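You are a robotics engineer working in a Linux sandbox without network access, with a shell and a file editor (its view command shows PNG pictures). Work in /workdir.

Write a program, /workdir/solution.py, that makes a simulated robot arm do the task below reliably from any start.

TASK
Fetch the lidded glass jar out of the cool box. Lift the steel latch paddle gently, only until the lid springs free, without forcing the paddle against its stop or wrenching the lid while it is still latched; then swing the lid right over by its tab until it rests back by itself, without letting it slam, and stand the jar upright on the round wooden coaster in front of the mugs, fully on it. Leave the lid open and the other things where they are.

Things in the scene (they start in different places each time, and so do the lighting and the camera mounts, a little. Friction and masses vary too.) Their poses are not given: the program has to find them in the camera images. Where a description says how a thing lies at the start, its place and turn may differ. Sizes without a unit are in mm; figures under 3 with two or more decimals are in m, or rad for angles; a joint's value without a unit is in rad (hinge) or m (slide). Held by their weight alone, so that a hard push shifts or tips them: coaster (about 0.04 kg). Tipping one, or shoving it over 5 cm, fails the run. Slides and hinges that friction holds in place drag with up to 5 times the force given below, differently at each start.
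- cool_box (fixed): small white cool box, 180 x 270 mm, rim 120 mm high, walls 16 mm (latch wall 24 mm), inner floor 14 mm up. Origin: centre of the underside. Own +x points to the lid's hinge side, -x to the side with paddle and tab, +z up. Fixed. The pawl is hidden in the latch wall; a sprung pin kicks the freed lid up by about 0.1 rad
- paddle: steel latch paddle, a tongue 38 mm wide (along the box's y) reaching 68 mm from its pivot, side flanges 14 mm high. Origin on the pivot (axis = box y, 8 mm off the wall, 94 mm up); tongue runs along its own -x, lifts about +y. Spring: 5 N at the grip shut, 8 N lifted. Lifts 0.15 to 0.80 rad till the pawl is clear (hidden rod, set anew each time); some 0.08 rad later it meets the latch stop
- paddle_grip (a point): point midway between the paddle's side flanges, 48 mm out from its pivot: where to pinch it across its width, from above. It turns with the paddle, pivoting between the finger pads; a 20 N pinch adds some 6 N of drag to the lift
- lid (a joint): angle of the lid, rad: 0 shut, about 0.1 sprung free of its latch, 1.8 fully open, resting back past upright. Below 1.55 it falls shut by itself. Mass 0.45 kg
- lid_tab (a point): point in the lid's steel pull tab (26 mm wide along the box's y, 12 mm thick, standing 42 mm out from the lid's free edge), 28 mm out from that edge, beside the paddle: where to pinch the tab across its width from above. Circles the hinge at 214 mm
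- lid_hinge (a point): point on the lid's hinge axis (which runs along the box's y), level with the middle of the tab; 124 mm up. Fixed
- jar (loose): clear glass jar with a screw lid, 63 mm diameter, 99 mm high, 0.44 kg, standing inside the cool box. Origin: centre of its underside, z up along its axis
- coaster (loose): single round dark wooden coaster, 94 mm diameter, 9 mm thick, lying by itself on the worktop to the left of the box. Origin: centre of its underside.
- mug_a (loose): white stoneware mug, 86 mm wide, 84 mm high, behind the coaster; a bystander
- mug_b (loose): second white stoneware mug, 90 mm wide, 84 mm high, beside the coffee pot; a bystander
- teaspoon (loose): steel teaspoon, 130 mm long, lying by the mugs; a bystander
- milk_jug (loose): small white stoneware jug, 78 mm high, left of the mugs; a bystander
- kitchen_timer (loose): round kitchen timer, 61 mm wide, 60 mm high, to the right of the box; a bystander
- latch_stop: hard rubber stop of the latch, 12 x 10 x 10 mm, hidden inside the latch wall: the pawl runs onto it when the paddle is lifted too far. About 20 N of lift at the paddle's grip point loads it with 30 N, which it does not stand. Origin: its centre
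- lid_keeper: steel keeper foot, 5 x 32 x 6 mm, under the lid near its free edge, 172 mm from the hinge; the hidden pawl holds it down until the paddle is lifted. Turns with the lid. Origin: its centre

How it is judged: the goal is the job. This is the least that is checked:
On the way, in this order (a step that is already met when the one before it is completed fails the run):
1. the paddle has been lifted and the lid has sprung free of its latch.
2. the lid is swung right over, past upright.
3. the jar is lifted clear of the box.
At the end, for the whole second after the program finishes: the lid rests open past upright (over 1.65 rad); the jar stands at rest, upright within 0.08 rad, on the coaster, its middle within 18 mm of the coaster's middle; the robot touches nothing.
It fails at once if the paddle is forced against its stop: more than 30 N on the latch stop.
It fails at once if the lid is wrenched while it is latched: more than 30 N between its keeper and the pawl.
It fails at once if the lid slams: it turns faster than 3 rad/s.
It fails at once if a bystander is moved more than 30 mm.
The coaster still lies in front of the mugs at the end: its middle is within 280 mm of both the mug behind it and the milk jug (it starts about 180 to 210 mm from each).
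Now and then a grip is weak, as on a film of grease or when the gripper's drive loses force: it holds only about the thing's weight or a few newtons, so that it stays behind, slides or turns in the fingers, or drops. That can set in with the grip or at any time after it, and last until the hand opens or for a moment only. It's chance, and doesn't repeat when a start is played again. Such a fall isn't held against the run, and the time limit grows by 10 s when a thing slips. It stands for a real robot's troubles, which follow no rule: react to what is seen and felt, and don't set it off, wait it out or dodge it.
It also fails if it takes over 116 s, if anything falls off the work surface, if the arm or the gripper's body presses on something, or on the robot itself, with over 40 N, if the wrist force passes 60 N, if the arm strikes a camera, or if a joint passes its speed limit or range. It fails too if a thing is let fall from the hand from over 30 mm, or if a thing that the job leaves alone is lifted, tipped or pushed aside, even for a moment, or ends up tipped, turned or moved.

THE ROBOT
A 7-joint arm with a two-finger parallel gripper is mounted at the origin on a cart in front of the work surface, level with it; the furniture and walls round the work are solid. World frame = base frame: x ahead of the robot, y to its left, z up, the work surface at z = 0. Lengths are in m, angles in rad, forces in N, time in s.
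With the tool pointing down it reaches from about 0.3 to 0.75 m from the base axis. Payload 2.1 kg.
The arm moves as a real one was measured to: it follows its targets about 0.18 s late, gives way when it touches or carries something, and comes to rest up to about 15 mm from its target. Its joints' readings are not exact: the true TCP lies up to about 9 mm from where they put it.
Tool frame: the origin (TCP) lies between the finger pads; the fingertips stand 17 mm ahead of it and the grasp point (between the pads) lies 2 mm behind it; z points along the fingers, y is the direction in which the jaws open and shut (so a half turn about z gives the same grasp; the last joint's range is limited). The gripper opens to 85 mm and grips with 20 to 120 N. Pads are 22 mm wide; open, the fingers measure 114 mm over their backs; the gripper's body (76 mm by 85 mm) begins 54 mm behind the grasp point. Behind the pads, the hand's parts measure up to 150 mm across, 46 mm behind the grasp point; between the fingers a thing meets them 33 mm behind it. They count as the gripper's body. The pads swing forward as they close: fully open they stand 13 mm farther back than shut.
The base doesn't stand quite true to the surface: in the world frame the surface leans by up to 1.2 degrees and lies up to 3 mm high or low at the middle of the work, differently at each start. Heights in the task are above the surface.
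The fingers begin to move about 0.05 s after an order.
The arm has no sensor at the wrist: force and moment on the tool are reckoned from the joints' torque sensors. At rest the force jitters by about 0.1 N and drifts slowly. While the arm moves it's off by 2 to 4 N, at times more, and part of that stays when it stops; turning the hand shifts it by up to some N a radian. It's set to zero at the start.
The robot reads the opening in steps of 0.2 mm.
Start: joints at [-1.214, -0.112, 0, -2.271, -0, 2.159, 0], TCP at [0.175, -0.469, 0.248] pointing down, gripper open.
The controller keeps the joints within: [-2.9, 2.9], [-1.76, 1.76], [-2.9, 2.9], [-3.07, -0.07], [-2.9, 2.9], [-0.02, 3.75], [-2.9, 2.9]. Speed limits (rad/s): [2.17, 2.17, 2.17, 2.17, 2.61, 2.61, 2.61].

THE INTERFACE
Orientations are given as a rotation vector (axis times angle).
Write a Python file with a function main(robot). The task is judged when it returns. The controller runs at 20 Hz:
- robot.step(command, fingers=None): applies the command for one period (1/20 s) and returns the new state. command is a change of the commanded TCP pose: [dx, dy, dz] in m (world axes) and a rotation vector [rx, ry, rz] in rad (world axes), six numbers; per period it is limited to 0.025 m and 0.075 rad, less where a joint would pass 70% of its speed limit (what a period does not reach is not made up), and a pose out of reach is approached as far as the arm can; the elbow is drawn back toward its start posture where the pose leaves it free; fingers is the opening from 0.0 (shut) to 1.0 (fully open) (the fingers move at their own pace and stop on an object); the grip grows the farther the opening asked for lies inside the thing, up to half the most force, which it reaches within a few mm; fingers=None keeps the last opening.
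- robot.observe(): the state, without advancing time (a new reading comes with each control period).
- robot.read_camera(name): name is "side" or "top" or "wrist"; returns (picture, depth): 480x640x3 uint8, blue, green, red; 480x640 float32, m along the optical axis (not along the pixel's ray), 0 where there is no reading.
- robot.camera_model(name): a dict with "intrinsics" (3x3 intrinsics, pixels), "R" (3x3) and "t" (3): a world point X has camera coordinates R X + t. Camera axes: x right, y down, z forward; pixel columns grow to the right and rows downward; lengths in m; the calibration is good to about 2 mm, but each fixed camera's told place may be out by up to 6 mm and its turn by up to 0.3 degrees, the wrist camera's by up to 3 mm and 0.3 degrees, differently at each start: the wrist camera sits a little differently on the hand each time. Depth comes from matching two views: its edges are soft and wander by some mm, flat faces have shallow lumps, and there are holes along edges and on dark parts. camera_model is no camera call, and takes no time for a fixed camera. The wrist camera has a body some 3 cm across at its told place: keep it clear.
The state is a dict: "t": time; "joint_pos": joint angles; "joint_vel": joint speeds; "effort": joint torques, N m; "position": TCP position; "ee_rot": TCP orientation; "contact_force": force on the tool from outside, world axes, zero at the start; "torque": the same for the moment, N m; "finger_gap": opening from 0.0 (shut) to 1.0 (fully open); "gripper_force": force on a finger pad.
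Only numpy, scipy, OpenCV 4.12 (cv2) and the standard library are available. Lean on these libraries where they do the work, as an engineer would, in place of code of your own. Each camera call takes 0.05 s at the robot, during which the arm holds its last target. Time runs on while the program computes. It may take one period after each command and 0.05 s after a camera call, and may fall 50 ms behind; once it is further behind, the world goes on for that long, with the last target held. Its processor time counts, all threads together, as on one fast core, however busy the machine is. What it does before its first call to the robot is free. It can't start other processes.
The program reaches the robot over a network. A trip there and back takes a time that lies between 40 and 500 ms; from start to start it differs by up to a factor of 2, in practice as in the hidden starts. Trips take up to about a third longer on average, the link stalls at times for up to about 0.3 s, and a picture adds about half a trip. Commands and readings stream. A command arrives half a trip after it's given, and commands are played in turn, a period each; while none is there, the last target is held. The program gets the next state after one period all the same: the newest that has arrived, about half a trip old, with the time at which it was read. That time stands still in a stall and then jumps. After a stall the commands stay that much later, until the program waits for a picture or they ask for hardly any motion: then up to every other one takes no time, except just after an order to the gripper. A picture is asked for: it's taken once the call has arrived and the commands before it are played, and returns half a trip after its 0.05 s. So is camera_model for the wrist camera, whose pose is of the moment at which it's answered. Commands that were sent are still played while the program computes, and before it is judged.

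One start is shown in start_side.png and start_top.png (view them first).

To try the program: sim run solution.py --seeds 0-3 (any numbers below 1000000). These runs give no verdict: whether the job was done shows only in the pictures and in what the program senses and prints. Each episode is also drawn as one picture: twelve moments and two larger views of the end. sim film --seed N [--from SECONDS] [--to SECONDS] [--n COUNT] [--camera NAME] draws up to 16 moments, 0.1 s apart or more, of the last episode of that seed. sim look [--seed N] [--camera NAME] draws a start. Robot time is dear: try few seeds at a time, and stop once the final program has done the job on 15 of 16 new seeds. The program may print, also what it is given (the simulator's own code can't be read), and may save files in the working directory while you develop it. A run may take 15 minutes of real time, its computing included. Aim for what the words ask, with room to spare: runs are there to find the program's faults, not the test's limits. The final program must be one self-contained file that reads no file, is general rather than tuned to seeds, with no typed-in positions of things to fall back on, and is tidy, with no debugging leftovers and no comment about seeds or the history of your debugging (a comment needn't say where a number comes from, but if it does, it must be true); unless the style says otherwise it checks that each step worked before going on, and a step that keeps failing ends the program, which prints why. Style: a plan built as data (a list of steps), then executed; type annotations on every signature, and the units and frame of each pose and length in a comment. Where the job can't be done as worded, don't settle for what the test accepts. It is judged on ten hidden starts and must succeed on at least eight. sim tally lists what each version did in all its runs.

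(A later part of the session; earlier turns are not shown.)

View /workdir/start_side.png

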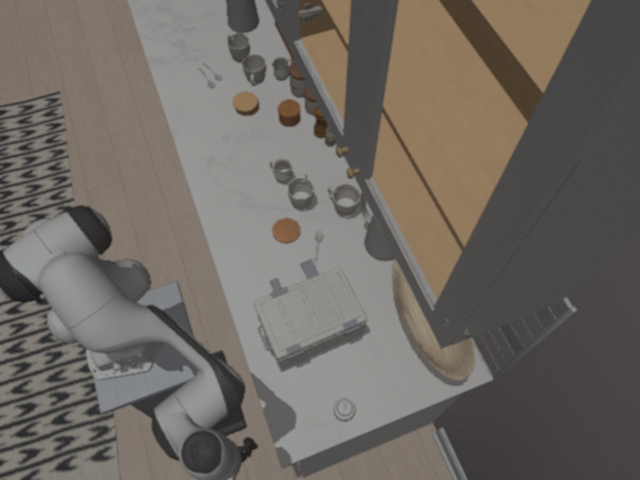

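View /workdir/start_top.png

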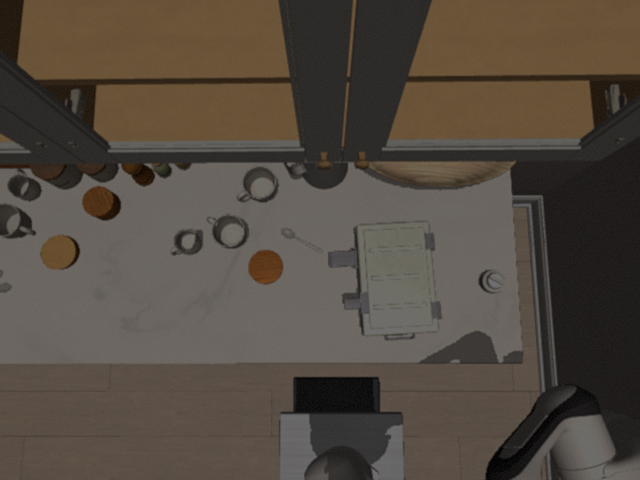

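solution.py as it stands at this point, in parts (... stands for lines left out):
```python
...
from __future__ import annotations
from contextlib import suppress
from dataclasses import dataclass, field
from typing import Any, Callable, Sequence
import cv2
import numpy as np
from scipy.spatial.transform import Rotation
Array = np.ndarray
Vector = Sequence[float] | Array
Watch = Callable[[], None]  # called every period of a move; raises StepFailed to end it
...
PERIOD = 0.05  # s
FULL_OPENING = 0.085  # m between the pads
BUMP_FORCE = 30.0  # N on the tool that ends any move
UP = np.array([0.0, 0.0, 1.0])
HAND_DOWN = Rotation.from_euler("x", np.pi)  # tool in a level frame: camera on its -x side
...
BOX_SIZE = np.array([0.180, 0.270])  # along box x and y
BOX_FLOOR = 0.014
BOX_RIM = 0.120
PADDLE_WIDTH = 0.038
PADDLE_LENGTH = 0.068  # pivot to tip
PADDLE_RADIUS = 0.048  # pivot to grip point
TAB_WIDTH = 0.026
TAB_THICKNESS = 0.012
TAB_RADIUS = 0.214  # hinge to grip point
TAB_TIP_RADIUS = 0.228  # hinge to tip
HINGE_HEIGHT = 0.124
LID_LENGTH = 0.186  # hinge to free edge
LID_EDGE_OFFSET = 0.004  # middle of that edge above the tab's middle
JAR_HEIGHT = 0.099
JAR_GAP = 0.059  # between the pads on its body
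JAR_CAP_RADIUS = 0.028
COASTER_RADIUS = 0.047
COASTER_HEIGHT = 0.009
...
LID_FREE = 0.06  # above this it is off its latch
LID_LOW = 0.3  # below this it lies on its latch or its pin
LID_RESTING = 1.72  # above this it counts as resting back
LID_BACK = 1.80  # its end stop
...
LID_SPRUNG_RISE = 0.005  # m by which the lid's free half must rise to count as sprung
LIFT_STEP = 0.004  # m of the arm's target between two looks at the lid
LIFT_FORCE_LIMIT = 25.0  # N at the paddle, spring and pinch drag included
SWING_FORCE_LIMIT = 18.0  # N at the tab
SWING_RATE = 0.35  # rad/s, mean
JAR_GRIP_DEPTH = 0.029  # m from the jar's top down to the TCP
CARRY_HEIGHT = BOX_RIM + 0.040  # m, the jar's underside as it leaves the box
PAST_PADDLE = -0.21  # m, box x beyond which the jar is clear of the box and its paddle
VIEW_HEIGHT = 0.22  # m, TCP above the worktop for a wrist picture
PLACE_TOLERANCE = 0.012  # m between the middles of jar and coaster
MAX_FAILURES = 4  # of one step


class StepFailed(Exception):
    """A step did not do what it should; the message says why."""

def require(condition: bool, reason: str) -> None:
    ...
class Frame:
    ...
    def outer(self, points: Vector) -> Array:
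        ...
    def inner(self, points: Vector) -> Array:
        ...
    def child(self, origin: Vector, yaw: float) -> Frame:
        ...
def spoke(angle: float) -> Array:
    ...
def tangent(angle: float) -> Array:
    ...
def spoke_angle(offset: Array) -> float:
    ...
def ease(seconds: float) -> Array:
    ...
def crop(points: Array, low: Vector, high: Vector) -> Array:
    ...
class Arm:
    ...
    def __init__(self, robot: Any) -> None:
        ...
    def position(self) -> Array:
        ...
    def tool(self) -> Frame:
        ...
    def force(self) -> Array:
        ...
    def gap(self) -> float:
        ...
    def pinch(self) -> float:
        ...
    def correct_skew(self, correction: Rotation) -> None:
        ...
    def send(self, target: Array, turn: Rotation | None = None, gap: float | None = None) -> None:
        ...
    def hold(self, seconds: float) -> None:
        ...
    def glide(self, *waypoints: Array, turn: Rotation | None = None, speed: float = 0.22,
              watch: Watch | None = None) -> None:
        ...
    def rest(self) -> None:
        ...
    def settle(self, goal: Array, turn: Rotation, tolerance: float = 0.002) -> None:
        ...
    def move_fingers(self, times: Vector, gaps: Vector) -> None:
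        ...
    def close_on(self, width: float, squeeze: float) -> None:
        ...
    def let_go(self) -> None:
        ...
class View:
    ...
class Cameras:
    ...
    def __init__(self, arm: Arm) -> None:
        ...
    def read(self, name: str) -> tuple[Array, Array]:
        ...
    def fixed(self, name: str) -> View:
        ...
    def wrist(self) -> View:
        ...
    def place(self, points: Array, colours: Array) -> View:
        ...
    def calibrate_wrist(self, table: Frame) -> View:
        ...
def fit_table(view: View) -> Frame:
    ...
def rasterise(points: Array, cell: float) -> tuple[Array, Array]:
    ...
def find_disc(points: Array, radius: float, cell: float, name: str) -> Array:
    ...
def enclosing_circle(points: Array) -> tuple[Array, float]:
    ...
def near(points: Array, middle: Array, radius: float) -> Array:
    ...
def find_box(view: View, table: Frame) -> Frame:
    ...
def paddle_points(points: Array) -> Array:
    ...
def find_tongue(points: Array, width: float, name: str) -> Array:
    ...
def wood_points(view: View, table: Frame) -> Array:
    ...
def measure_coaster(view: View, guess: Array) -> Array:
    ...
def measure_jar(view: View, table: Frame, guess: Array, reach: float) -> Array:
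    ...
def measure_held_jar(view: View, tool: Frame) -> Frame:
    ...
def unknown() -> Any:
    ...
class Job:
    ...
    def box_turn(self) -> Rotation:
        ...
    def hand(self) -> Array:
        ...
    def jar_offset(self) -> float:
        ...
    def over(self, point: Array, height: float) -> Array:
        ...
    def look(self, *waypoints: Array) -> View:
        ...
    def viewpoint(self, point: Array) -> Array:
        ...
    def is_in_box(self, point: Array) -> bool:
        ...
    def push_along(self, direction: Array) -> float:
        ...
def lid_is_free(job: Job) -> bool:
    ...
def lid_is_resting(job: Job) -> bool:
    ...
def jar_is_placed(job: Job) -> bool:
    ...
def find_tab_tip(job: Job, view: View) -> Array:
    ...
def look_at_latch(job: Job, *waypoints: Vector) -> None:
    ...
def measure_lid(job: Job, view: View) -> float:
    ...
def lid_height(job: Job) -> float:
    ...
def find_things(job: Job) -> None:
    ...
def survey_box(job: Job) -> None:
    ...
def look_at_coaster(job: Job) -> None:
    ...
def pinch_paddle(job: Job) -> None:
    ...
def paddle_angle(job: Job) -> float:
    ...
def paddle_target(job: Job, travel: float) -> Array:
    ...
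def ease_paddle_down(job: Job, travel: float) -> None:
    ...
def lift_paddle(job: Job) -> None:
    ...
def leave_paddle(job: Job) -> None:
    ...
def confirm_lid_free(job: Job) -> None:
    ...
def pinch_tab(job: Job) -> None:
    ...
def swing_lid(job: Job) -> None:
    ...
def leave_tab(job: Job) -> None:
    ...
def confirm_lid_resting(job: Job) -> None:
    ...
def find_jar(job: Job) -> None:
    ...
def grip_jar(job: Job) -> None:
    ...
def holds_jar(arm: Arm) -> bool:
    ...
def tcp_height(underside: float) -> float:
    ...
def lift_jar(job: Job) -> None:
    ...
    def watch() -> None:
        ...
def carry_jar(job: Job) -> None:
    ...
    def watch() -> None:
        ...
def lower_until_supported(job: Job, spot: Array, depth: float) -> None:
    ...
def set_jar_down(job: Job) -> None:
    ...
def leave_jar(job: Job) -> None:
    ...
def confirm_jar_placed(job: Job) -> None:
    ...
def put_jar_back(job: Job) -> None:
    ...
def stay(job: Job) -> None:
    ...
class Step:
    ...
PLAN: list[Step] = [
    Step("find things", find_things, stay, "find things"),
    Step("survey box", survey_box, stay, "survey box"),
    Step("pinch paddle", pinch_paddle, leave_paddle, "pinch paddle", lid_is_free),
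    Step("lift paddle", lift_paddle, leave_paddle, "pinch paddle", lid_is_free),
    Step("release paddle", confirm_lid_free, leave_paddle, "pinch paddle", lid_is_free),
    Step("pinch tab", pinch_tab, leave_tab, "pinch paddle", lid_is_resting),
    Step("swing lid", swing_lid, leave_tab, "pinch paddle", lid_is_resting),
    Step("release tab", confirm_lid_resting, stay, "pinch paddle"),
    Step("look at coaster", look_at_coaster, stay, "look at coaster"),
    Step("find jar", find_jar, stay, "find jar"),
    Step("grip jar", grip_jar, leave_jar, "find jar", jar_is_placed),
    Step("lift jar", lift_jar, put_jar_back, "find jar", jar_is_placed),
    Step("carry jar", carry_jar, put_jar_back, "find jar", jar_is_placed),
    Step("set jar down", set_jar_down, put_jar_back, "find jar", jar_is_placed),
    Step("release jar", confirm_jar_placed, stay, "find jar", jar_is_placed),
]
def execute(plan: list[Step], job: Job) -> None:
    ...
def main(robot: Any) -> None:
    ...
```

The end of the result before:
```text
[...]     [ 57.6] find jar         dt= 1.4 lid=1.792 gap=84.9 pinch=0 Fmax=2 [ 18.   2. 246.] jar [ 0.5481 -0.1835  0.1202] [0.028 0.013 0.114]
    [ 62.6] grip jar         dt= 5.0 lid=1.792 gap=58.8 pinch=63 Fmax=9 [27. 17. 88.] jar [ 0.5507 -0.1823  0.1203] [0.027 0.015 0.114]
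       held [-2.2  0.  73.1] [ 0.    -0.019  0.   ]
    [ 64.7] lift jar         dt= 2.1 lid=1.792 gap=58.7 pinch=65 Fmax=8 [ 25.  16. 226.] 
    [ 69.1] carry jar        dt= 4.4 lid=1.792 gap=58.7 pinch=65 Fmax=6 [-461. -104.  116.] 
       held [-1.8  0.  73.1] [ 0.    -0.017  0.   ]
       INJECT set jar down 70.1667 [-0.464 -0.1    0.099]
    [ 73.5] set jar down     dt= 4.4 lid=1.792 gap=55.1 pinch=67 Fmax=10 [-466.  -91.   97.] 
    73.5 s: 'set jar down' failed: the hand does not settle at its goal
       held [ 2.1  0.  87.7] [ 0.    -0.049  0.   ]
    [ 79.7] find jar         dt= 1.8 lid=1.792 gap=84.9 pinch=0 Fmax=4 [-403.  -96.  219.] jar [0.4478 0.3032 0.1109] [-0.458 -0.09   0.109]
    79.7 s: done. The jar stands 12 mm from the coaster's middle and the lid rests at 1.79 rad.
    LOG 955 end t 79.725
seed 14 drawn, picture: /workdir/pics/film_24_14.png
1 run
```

```bash
cd /workdir; sed -i 's/^PLACE_TOLERANCE = 0.012/PLACE_TOLERANCE = 0.011/' solution.py; rm -rf dev/log_*; sim run solution.py --seeds 100-107
```

```text
seed 100: ran (64.27 s, 0.41 s of it while the program computed)
  peaks (forces smoothed over 0.04 s; joint_speed as a share of its limit): {'wrist_N': 17.42, 'joint_speed': 0.39}
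  printed:
    62.8 s: done. The jar stands 5 mm from the coaster's middle and the lid rests at 1.79 rad.
seed 101: ran (72.95 s, 0.31 s of it while the program computed)
  peaks (forces smoothed over 0.04 s; joint_speed as a share of its limit): {'wrist_N': 16.43, 'joint_speed': 0.36}
  printed:
    71.5 s: done. The jar stands 5 mm from the coaster's middle and the lid rests at 1.79 rad.
seed 102: ran (69.03 s, 0.39 s of it while the program computed)
  peaks (forces smoothed over 0.04 s; joint_speed as a share of its limit): {'wrist_N': 19.21, 'joint_speed': 0.36}
  printed:
    67.6 s: done. The jar stands 4 mm from the coaster's middle and the lid rests at 1.77 rad.
seed 103: ran (66.55 s, 0.33 s of it while the program computed)
  peaks (forces smoothed over 0.04 s; joint_speed as a share of its limit): {'wrist_N': 17.75, 'joint_speed': 0.36}
  printed:
    65.1 s: done. The jar stands 6 mm from the coaster's middle and the lid rests at 1.79 rad.
seed 104: ran (72.55 s, 0.25 s of it while the program computed)
  peaks (forces smoothed over 0.04 s; joint_speed as a share of its limit): {'wrist_N': 19.05, 'joint_speed': 0.38}
  printed:
    71.0 s: done. The jar stands 6 mm from the coaster's middle and the lid rests at 1.79 rad.
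seed 105: ran (58.61 s, 0.21 s of it while the program computed)
  peaks (forces smoothed over 0.04 s; joint_speed as a share of its limit): {'wrist_N': 15.11, 'joint_speed': 0.35}
  printed:
    57.2 s: done. The jar stands 4 mm from the coaster's middle and the lid rests at 1.79 rad.
seed 106: ran (72.7 s, 0.25 s of it while the program computed)
  peaks (forces smoothed over 0.04 s; joint_speed as a share of its limit): {'wrist_N': 17.82, 'joint_speed': 0.36}
  printed:
    71.2 s: done. The jar stands 3 mm from the coaster's middle and the lid rests at 1.78 rad.
seed 107: ran (64.64 s, 0.33 s of it while the program computed)
  peaks (forces smoothed over 0.04 s; joint_speed as a share of its limit): {'wrist_N': 15.37, 'joint_speed': 0.38}
  printed:
    63.2 s: done. The jar stands 5 mm from the coaster's middle and the lid rests at 1.79 rad.
seed 100 drawn, picture: /workdir/pics/film_32_100.png
seed 101 drawn, picture: /workdir/pics/film_32_101.png
seed 102 drawn, picture: /workdir/pics/film_32_102.png
seed 103 drawn, picture: /workdir/pics/film_32_103.png
seed 104 drawn, picture: /workdir/pics/film_32_104.png
seed 105 drawn, picture: /workdir/pics/film_32_105.png
seed 106 drawn, picture: /workdir/pics/film_32_106.png
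seed 107 drawn, picture: /workdir/pics/film_32_107.png
8 run
```

```bash
cd /workdir; sim run solution.py --seeds 108-115; sim tally; python3 - <<'E'
import cv2,glob,numpy as np
ims=[]
for s in range(100,116):
    im=cv2.imread(sorted(glob.glob(f'pics/film_*_{s}.png'))[-1])[675:]
    t=np.hstack([im[30:330,110:410],im[130:430,730:1130]]);cv2.putText(t,str(s),(5,290),0,.8,(0,0,255),2);ims.append(cv2.resize(t,None,fx=.72,fy=.72,interpolation=cv2.INTER_AREA))
cv2.imwrite('dev/a.png',np.vstack([np.hstack(ims[i:i+4]) for i in range(0,16,4)]))
E
```

View /workdir/dev/a.png

```text
seed 108: ran (66.48 s, 0.33 s of it while the program computed)
  peaks (forces smoothed over 0.04 s; joint_speed as a share of its limit): {'wrist_N': 17.0, 'joint_speed': 0.37}
  printed:
    65.0 s: done. The jar stands 4 mm from the coaster's middle and the lid rests at 1.79 rad.
seed 109: ran (63.57 s, 0.19 s of it while the program computed)
  peaks (forces smoothed over 0.04 s; joint_speed as a share of its limit): {'wrist_N': 16.78, 'joint_speed': 0.35}
  printed:
    62.1 s: done. The jar stands 7 mm from the coaster's middle and the lid rests at 1.79 rad.
seed 110: ran (60.47 s, 0.41 s of it while the program computed)
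  peaks (forces smoothed over 0.04 s; joint_speed as a share of its limit): {'wrist_N': 14.83, 'joint_speed': 0.36}
  printed:
    59.0 s: done. The jar stands 5 mm from the coaster's middle and the lid rests at 1.77 rad.
seed 111: ran (66.04 s, 0.26 s of it while the program computed)
  peaks (forces smoothed over 0.04 s; joint_speed as a share of its limit): {'wrist_N': 16.29, 'joint_speed': 0.33}
  printed:
    64.6 s: done. The jar stands 5 mm from the coaster's middle and the lid rests at 1.79 rad.
seed 112: ran (75.92 s, 0.35 s of it while the program computed)
  peaks (forces smoothed over 0.04 s; joint_speed as a share of its limit): {'wrist_N': 19.07, 'joint_speed': 0.38}
  printed:
    74.4 s: done. The jar stands 4 mm from the coaster's middle and the lid rests at 1.78 rad.
seed 113: ran (67.27 s, 0.31 s of it while the program computed)
  peaks (forces smoothed over 0.04 s; joint_speed as a share of its limit): {'wrist_N': 14.84, 'joint_speed': 0.37}
  printed:
    65.8 s: done. The jar stands 4 mm from the coaster's middle and the lid rests at 1.79 rad.
seed 114: ran (70.51 s, 0.47 s of it while the program computed)
  peaks (forces smoothed over 0.04 s; joint_speed as a share of its limit): {'wrist_N': 17.04, 'joint_speed': 0.36}
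  printed:
    69.0 s: done. The jar stands 5 mm from the coaster's middle and the lid rests at 1.79 rad.
seed 115: ran (70.53 s, 0.31 s of it while the program computed)
  peaks (forces smoothed over 0.04 s; joint_speed as a share of its limit): {'wrist_N': 17.54, 'joint_speed': 0.35}
  printed:
    69.0 s: done. The jar stands 5 mm from the coaster's middle and the lid rests at 1.78 rad.
seed 108 drawn, picture: /workdir/pics/film_40_108.png
seed 109 drawn, picture: /workdir/pics/film_40_109.png
seed 110 drawn, picture: /workdir/pics/film_40_110.png
seed 111 drawn, picture: /workdir/pics/film_40_111.png
seed 112 drawn, picture: /workdir/pics/film_40_112.png
seed 113 drawn, picture: /workdir/pics/film_40_113.png
seed 114 drawn, picture: /workdir/pics/film_40_114.png
seed 115 drawn, picture: /workdir/pics/film_40_115.png
8 run
versions 1-1: 3 runs
version 2, dev/ex1.py: 2 runs, on seeds 0-1; peak wrist force 1 N, highest fall 0 mm, largest shift of a thing to be left alone 0 mm
version 3, dev/ex2.py: 1 runs, on seeds 0; peak wrist force 16 N, highest fall 0 mm, largest shift of a thing to be left alone 0 mm
version 4, dev/ex2.py: 1 runs, on seeds 0; peak wrist force 16 N, highest fall 0 mm, largest shift of a thing to be left alone 0 mm
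version 5, dev/t.py: 2 runs, on seeds 1-2; peak wrist force 18 N, highest fall 0 mm, largest shift of a thing to be left alone 0 mm
version 6, dev/t.py: 6 runs, on seeds 3-8; peak wrist force 27 N, highest fall 0 mm, largest shift of a thing to be left alone 0 mm
version 7, dev/t.py: 4 runs, on seeds 3,8-10; peak wrist force 20 N, highest fall 0 mm, largest shift of a thing to be left alone 0 mm
version 8, dev/t1.py: 1 runs, on seeds 11; peak wrist force 15 N, highest fall 85 mm, largest shift of a thing to be left alone 0 mm
version 9, dev/t2.py: 1 runs, on seeds 12; peak wrist force 15 N, highest fall 0 mm, largest shift of a thing to be left alone 0 mm
version 10, dev/t3.py: 1 runs, on seeds 13; peak wrist force 16 N, highest fall 0 mm, largest shift of a thing to be left alone 0 mm
version 11, dev/t.py: 1 runs, on seeds 13; peak wrist force 17 N, highest fall 68 mm, largest shift of a thing to be left alone 0 mm
version 12, dev/t.py: 1 runs, on seeds 14; peak wrist force 19 N, highest fall 48 mm, largest shift of a thing to be left alone 0 mm
version 13, solution.py as it stands: 16 runs, on seeds 100-115; peak wrist force 19 N, highest fall 0 mm, largest shift of a thing to be left alone 0 mm
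```

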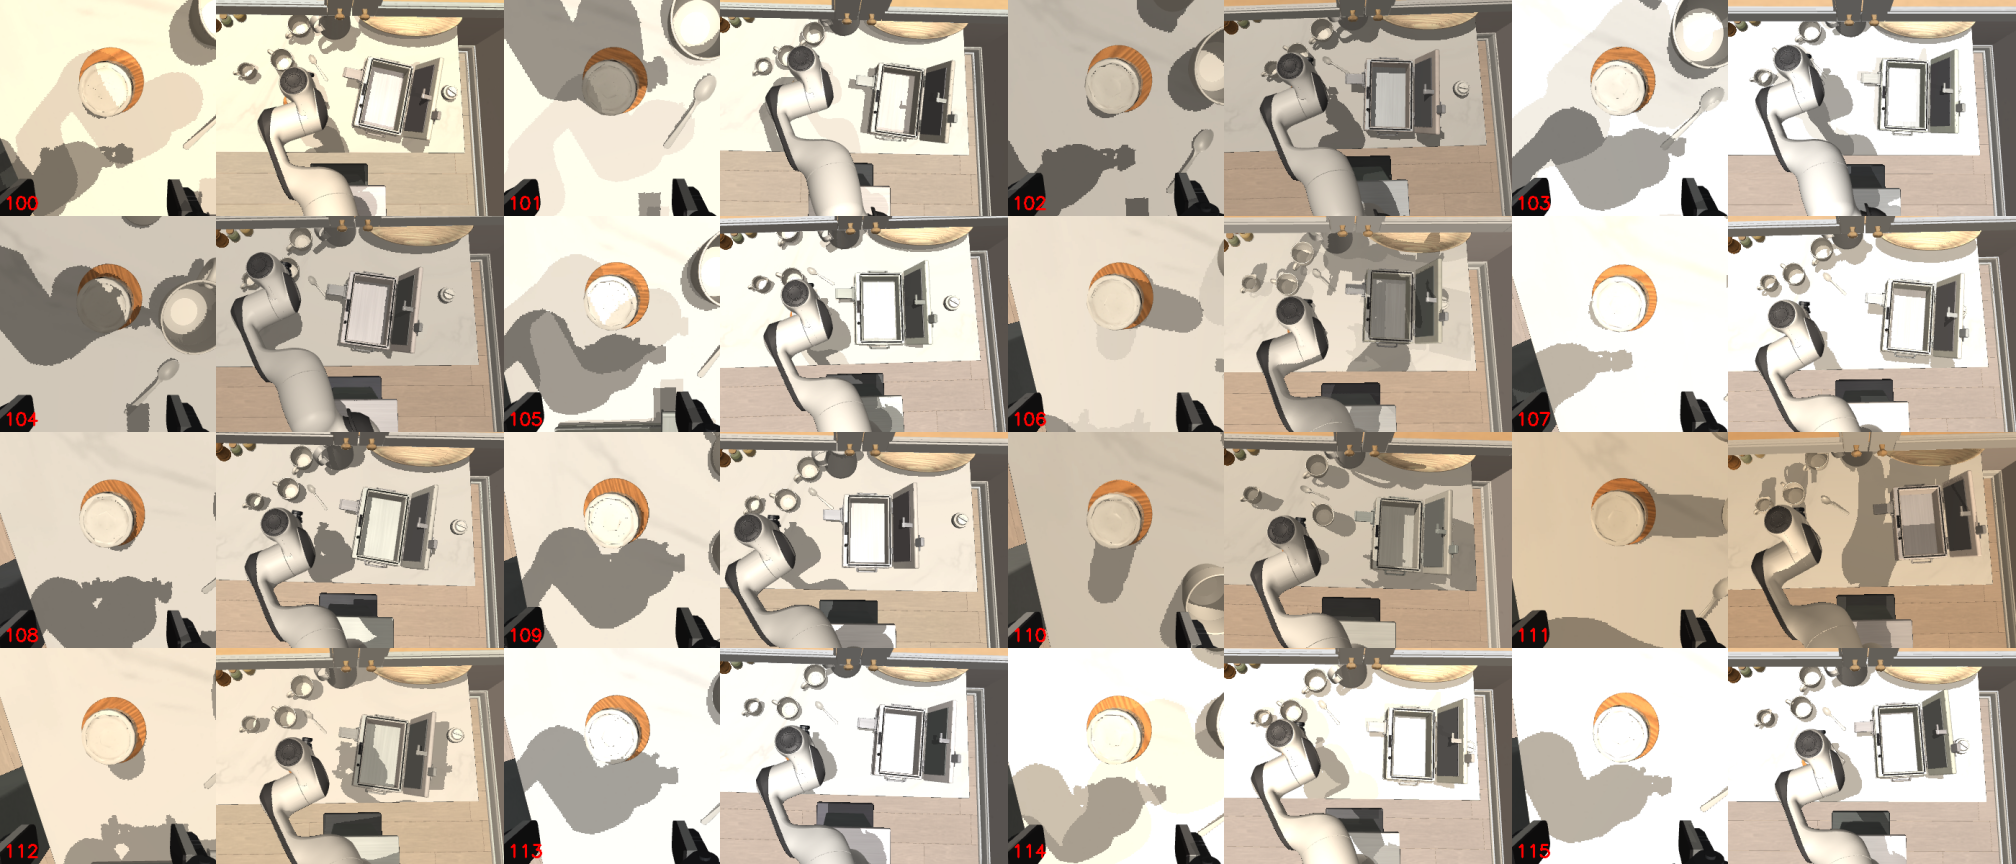

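```bash
cd /workdir; sim film --seed 110 --from 49 --to 55 --n 12 --camera wrist; sim look --seed 110 --camera top
```

```text
picture: /workdir/pics/part_0_110.png
picture: /workdir/pics/look_2.png
```

View /workdir/pics/part_0_110.png

View /workdir/pics/look_2.png

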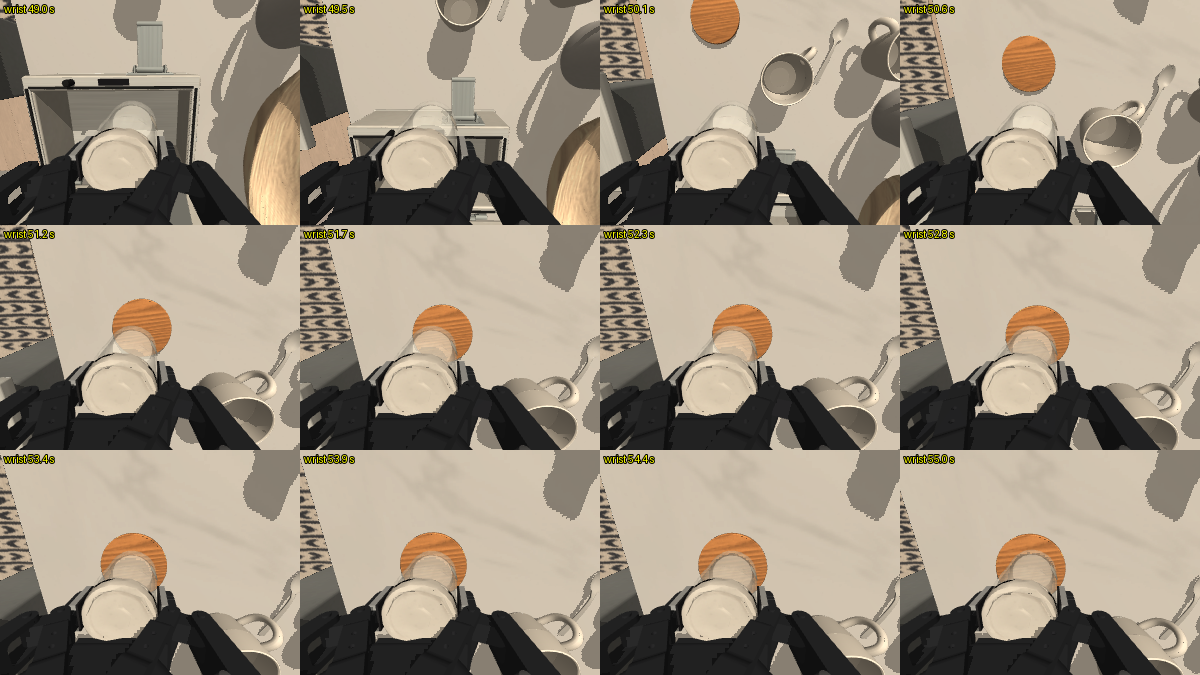

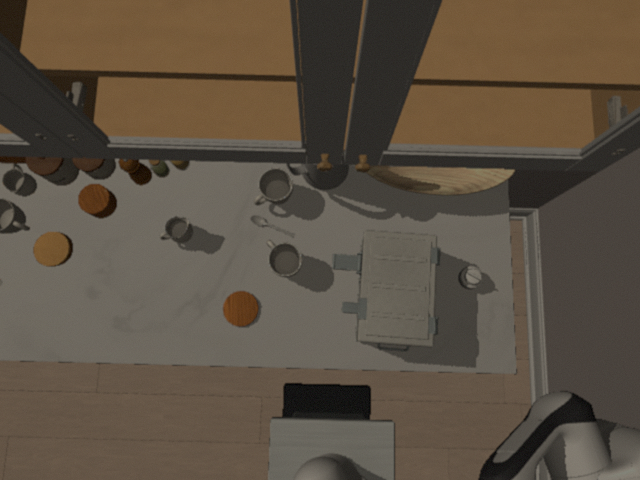

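```bash
cd /workdir; rm -rf __pycache__; grep -n -i -E "seed|debug|open\(|^import|^from" solution.py; wc -l solution.py; sim tally | tail -1
```

```text
12:from __future__ import annotations
14:from contextlib import suppress
15:from dataclasses import dataclass, field
16:from typing import Any, Callable, Sequence
18:import cv2
19:import numpy as np
20:from scipy.spatial.transform import Rotation
938 solution.py
version 13, solution.py as it stands: 16 runs, on seeds 100-115; peak wrist force 19 N, highest fall 0 mm, largest shift of a thing to be left alone 0 mm
```

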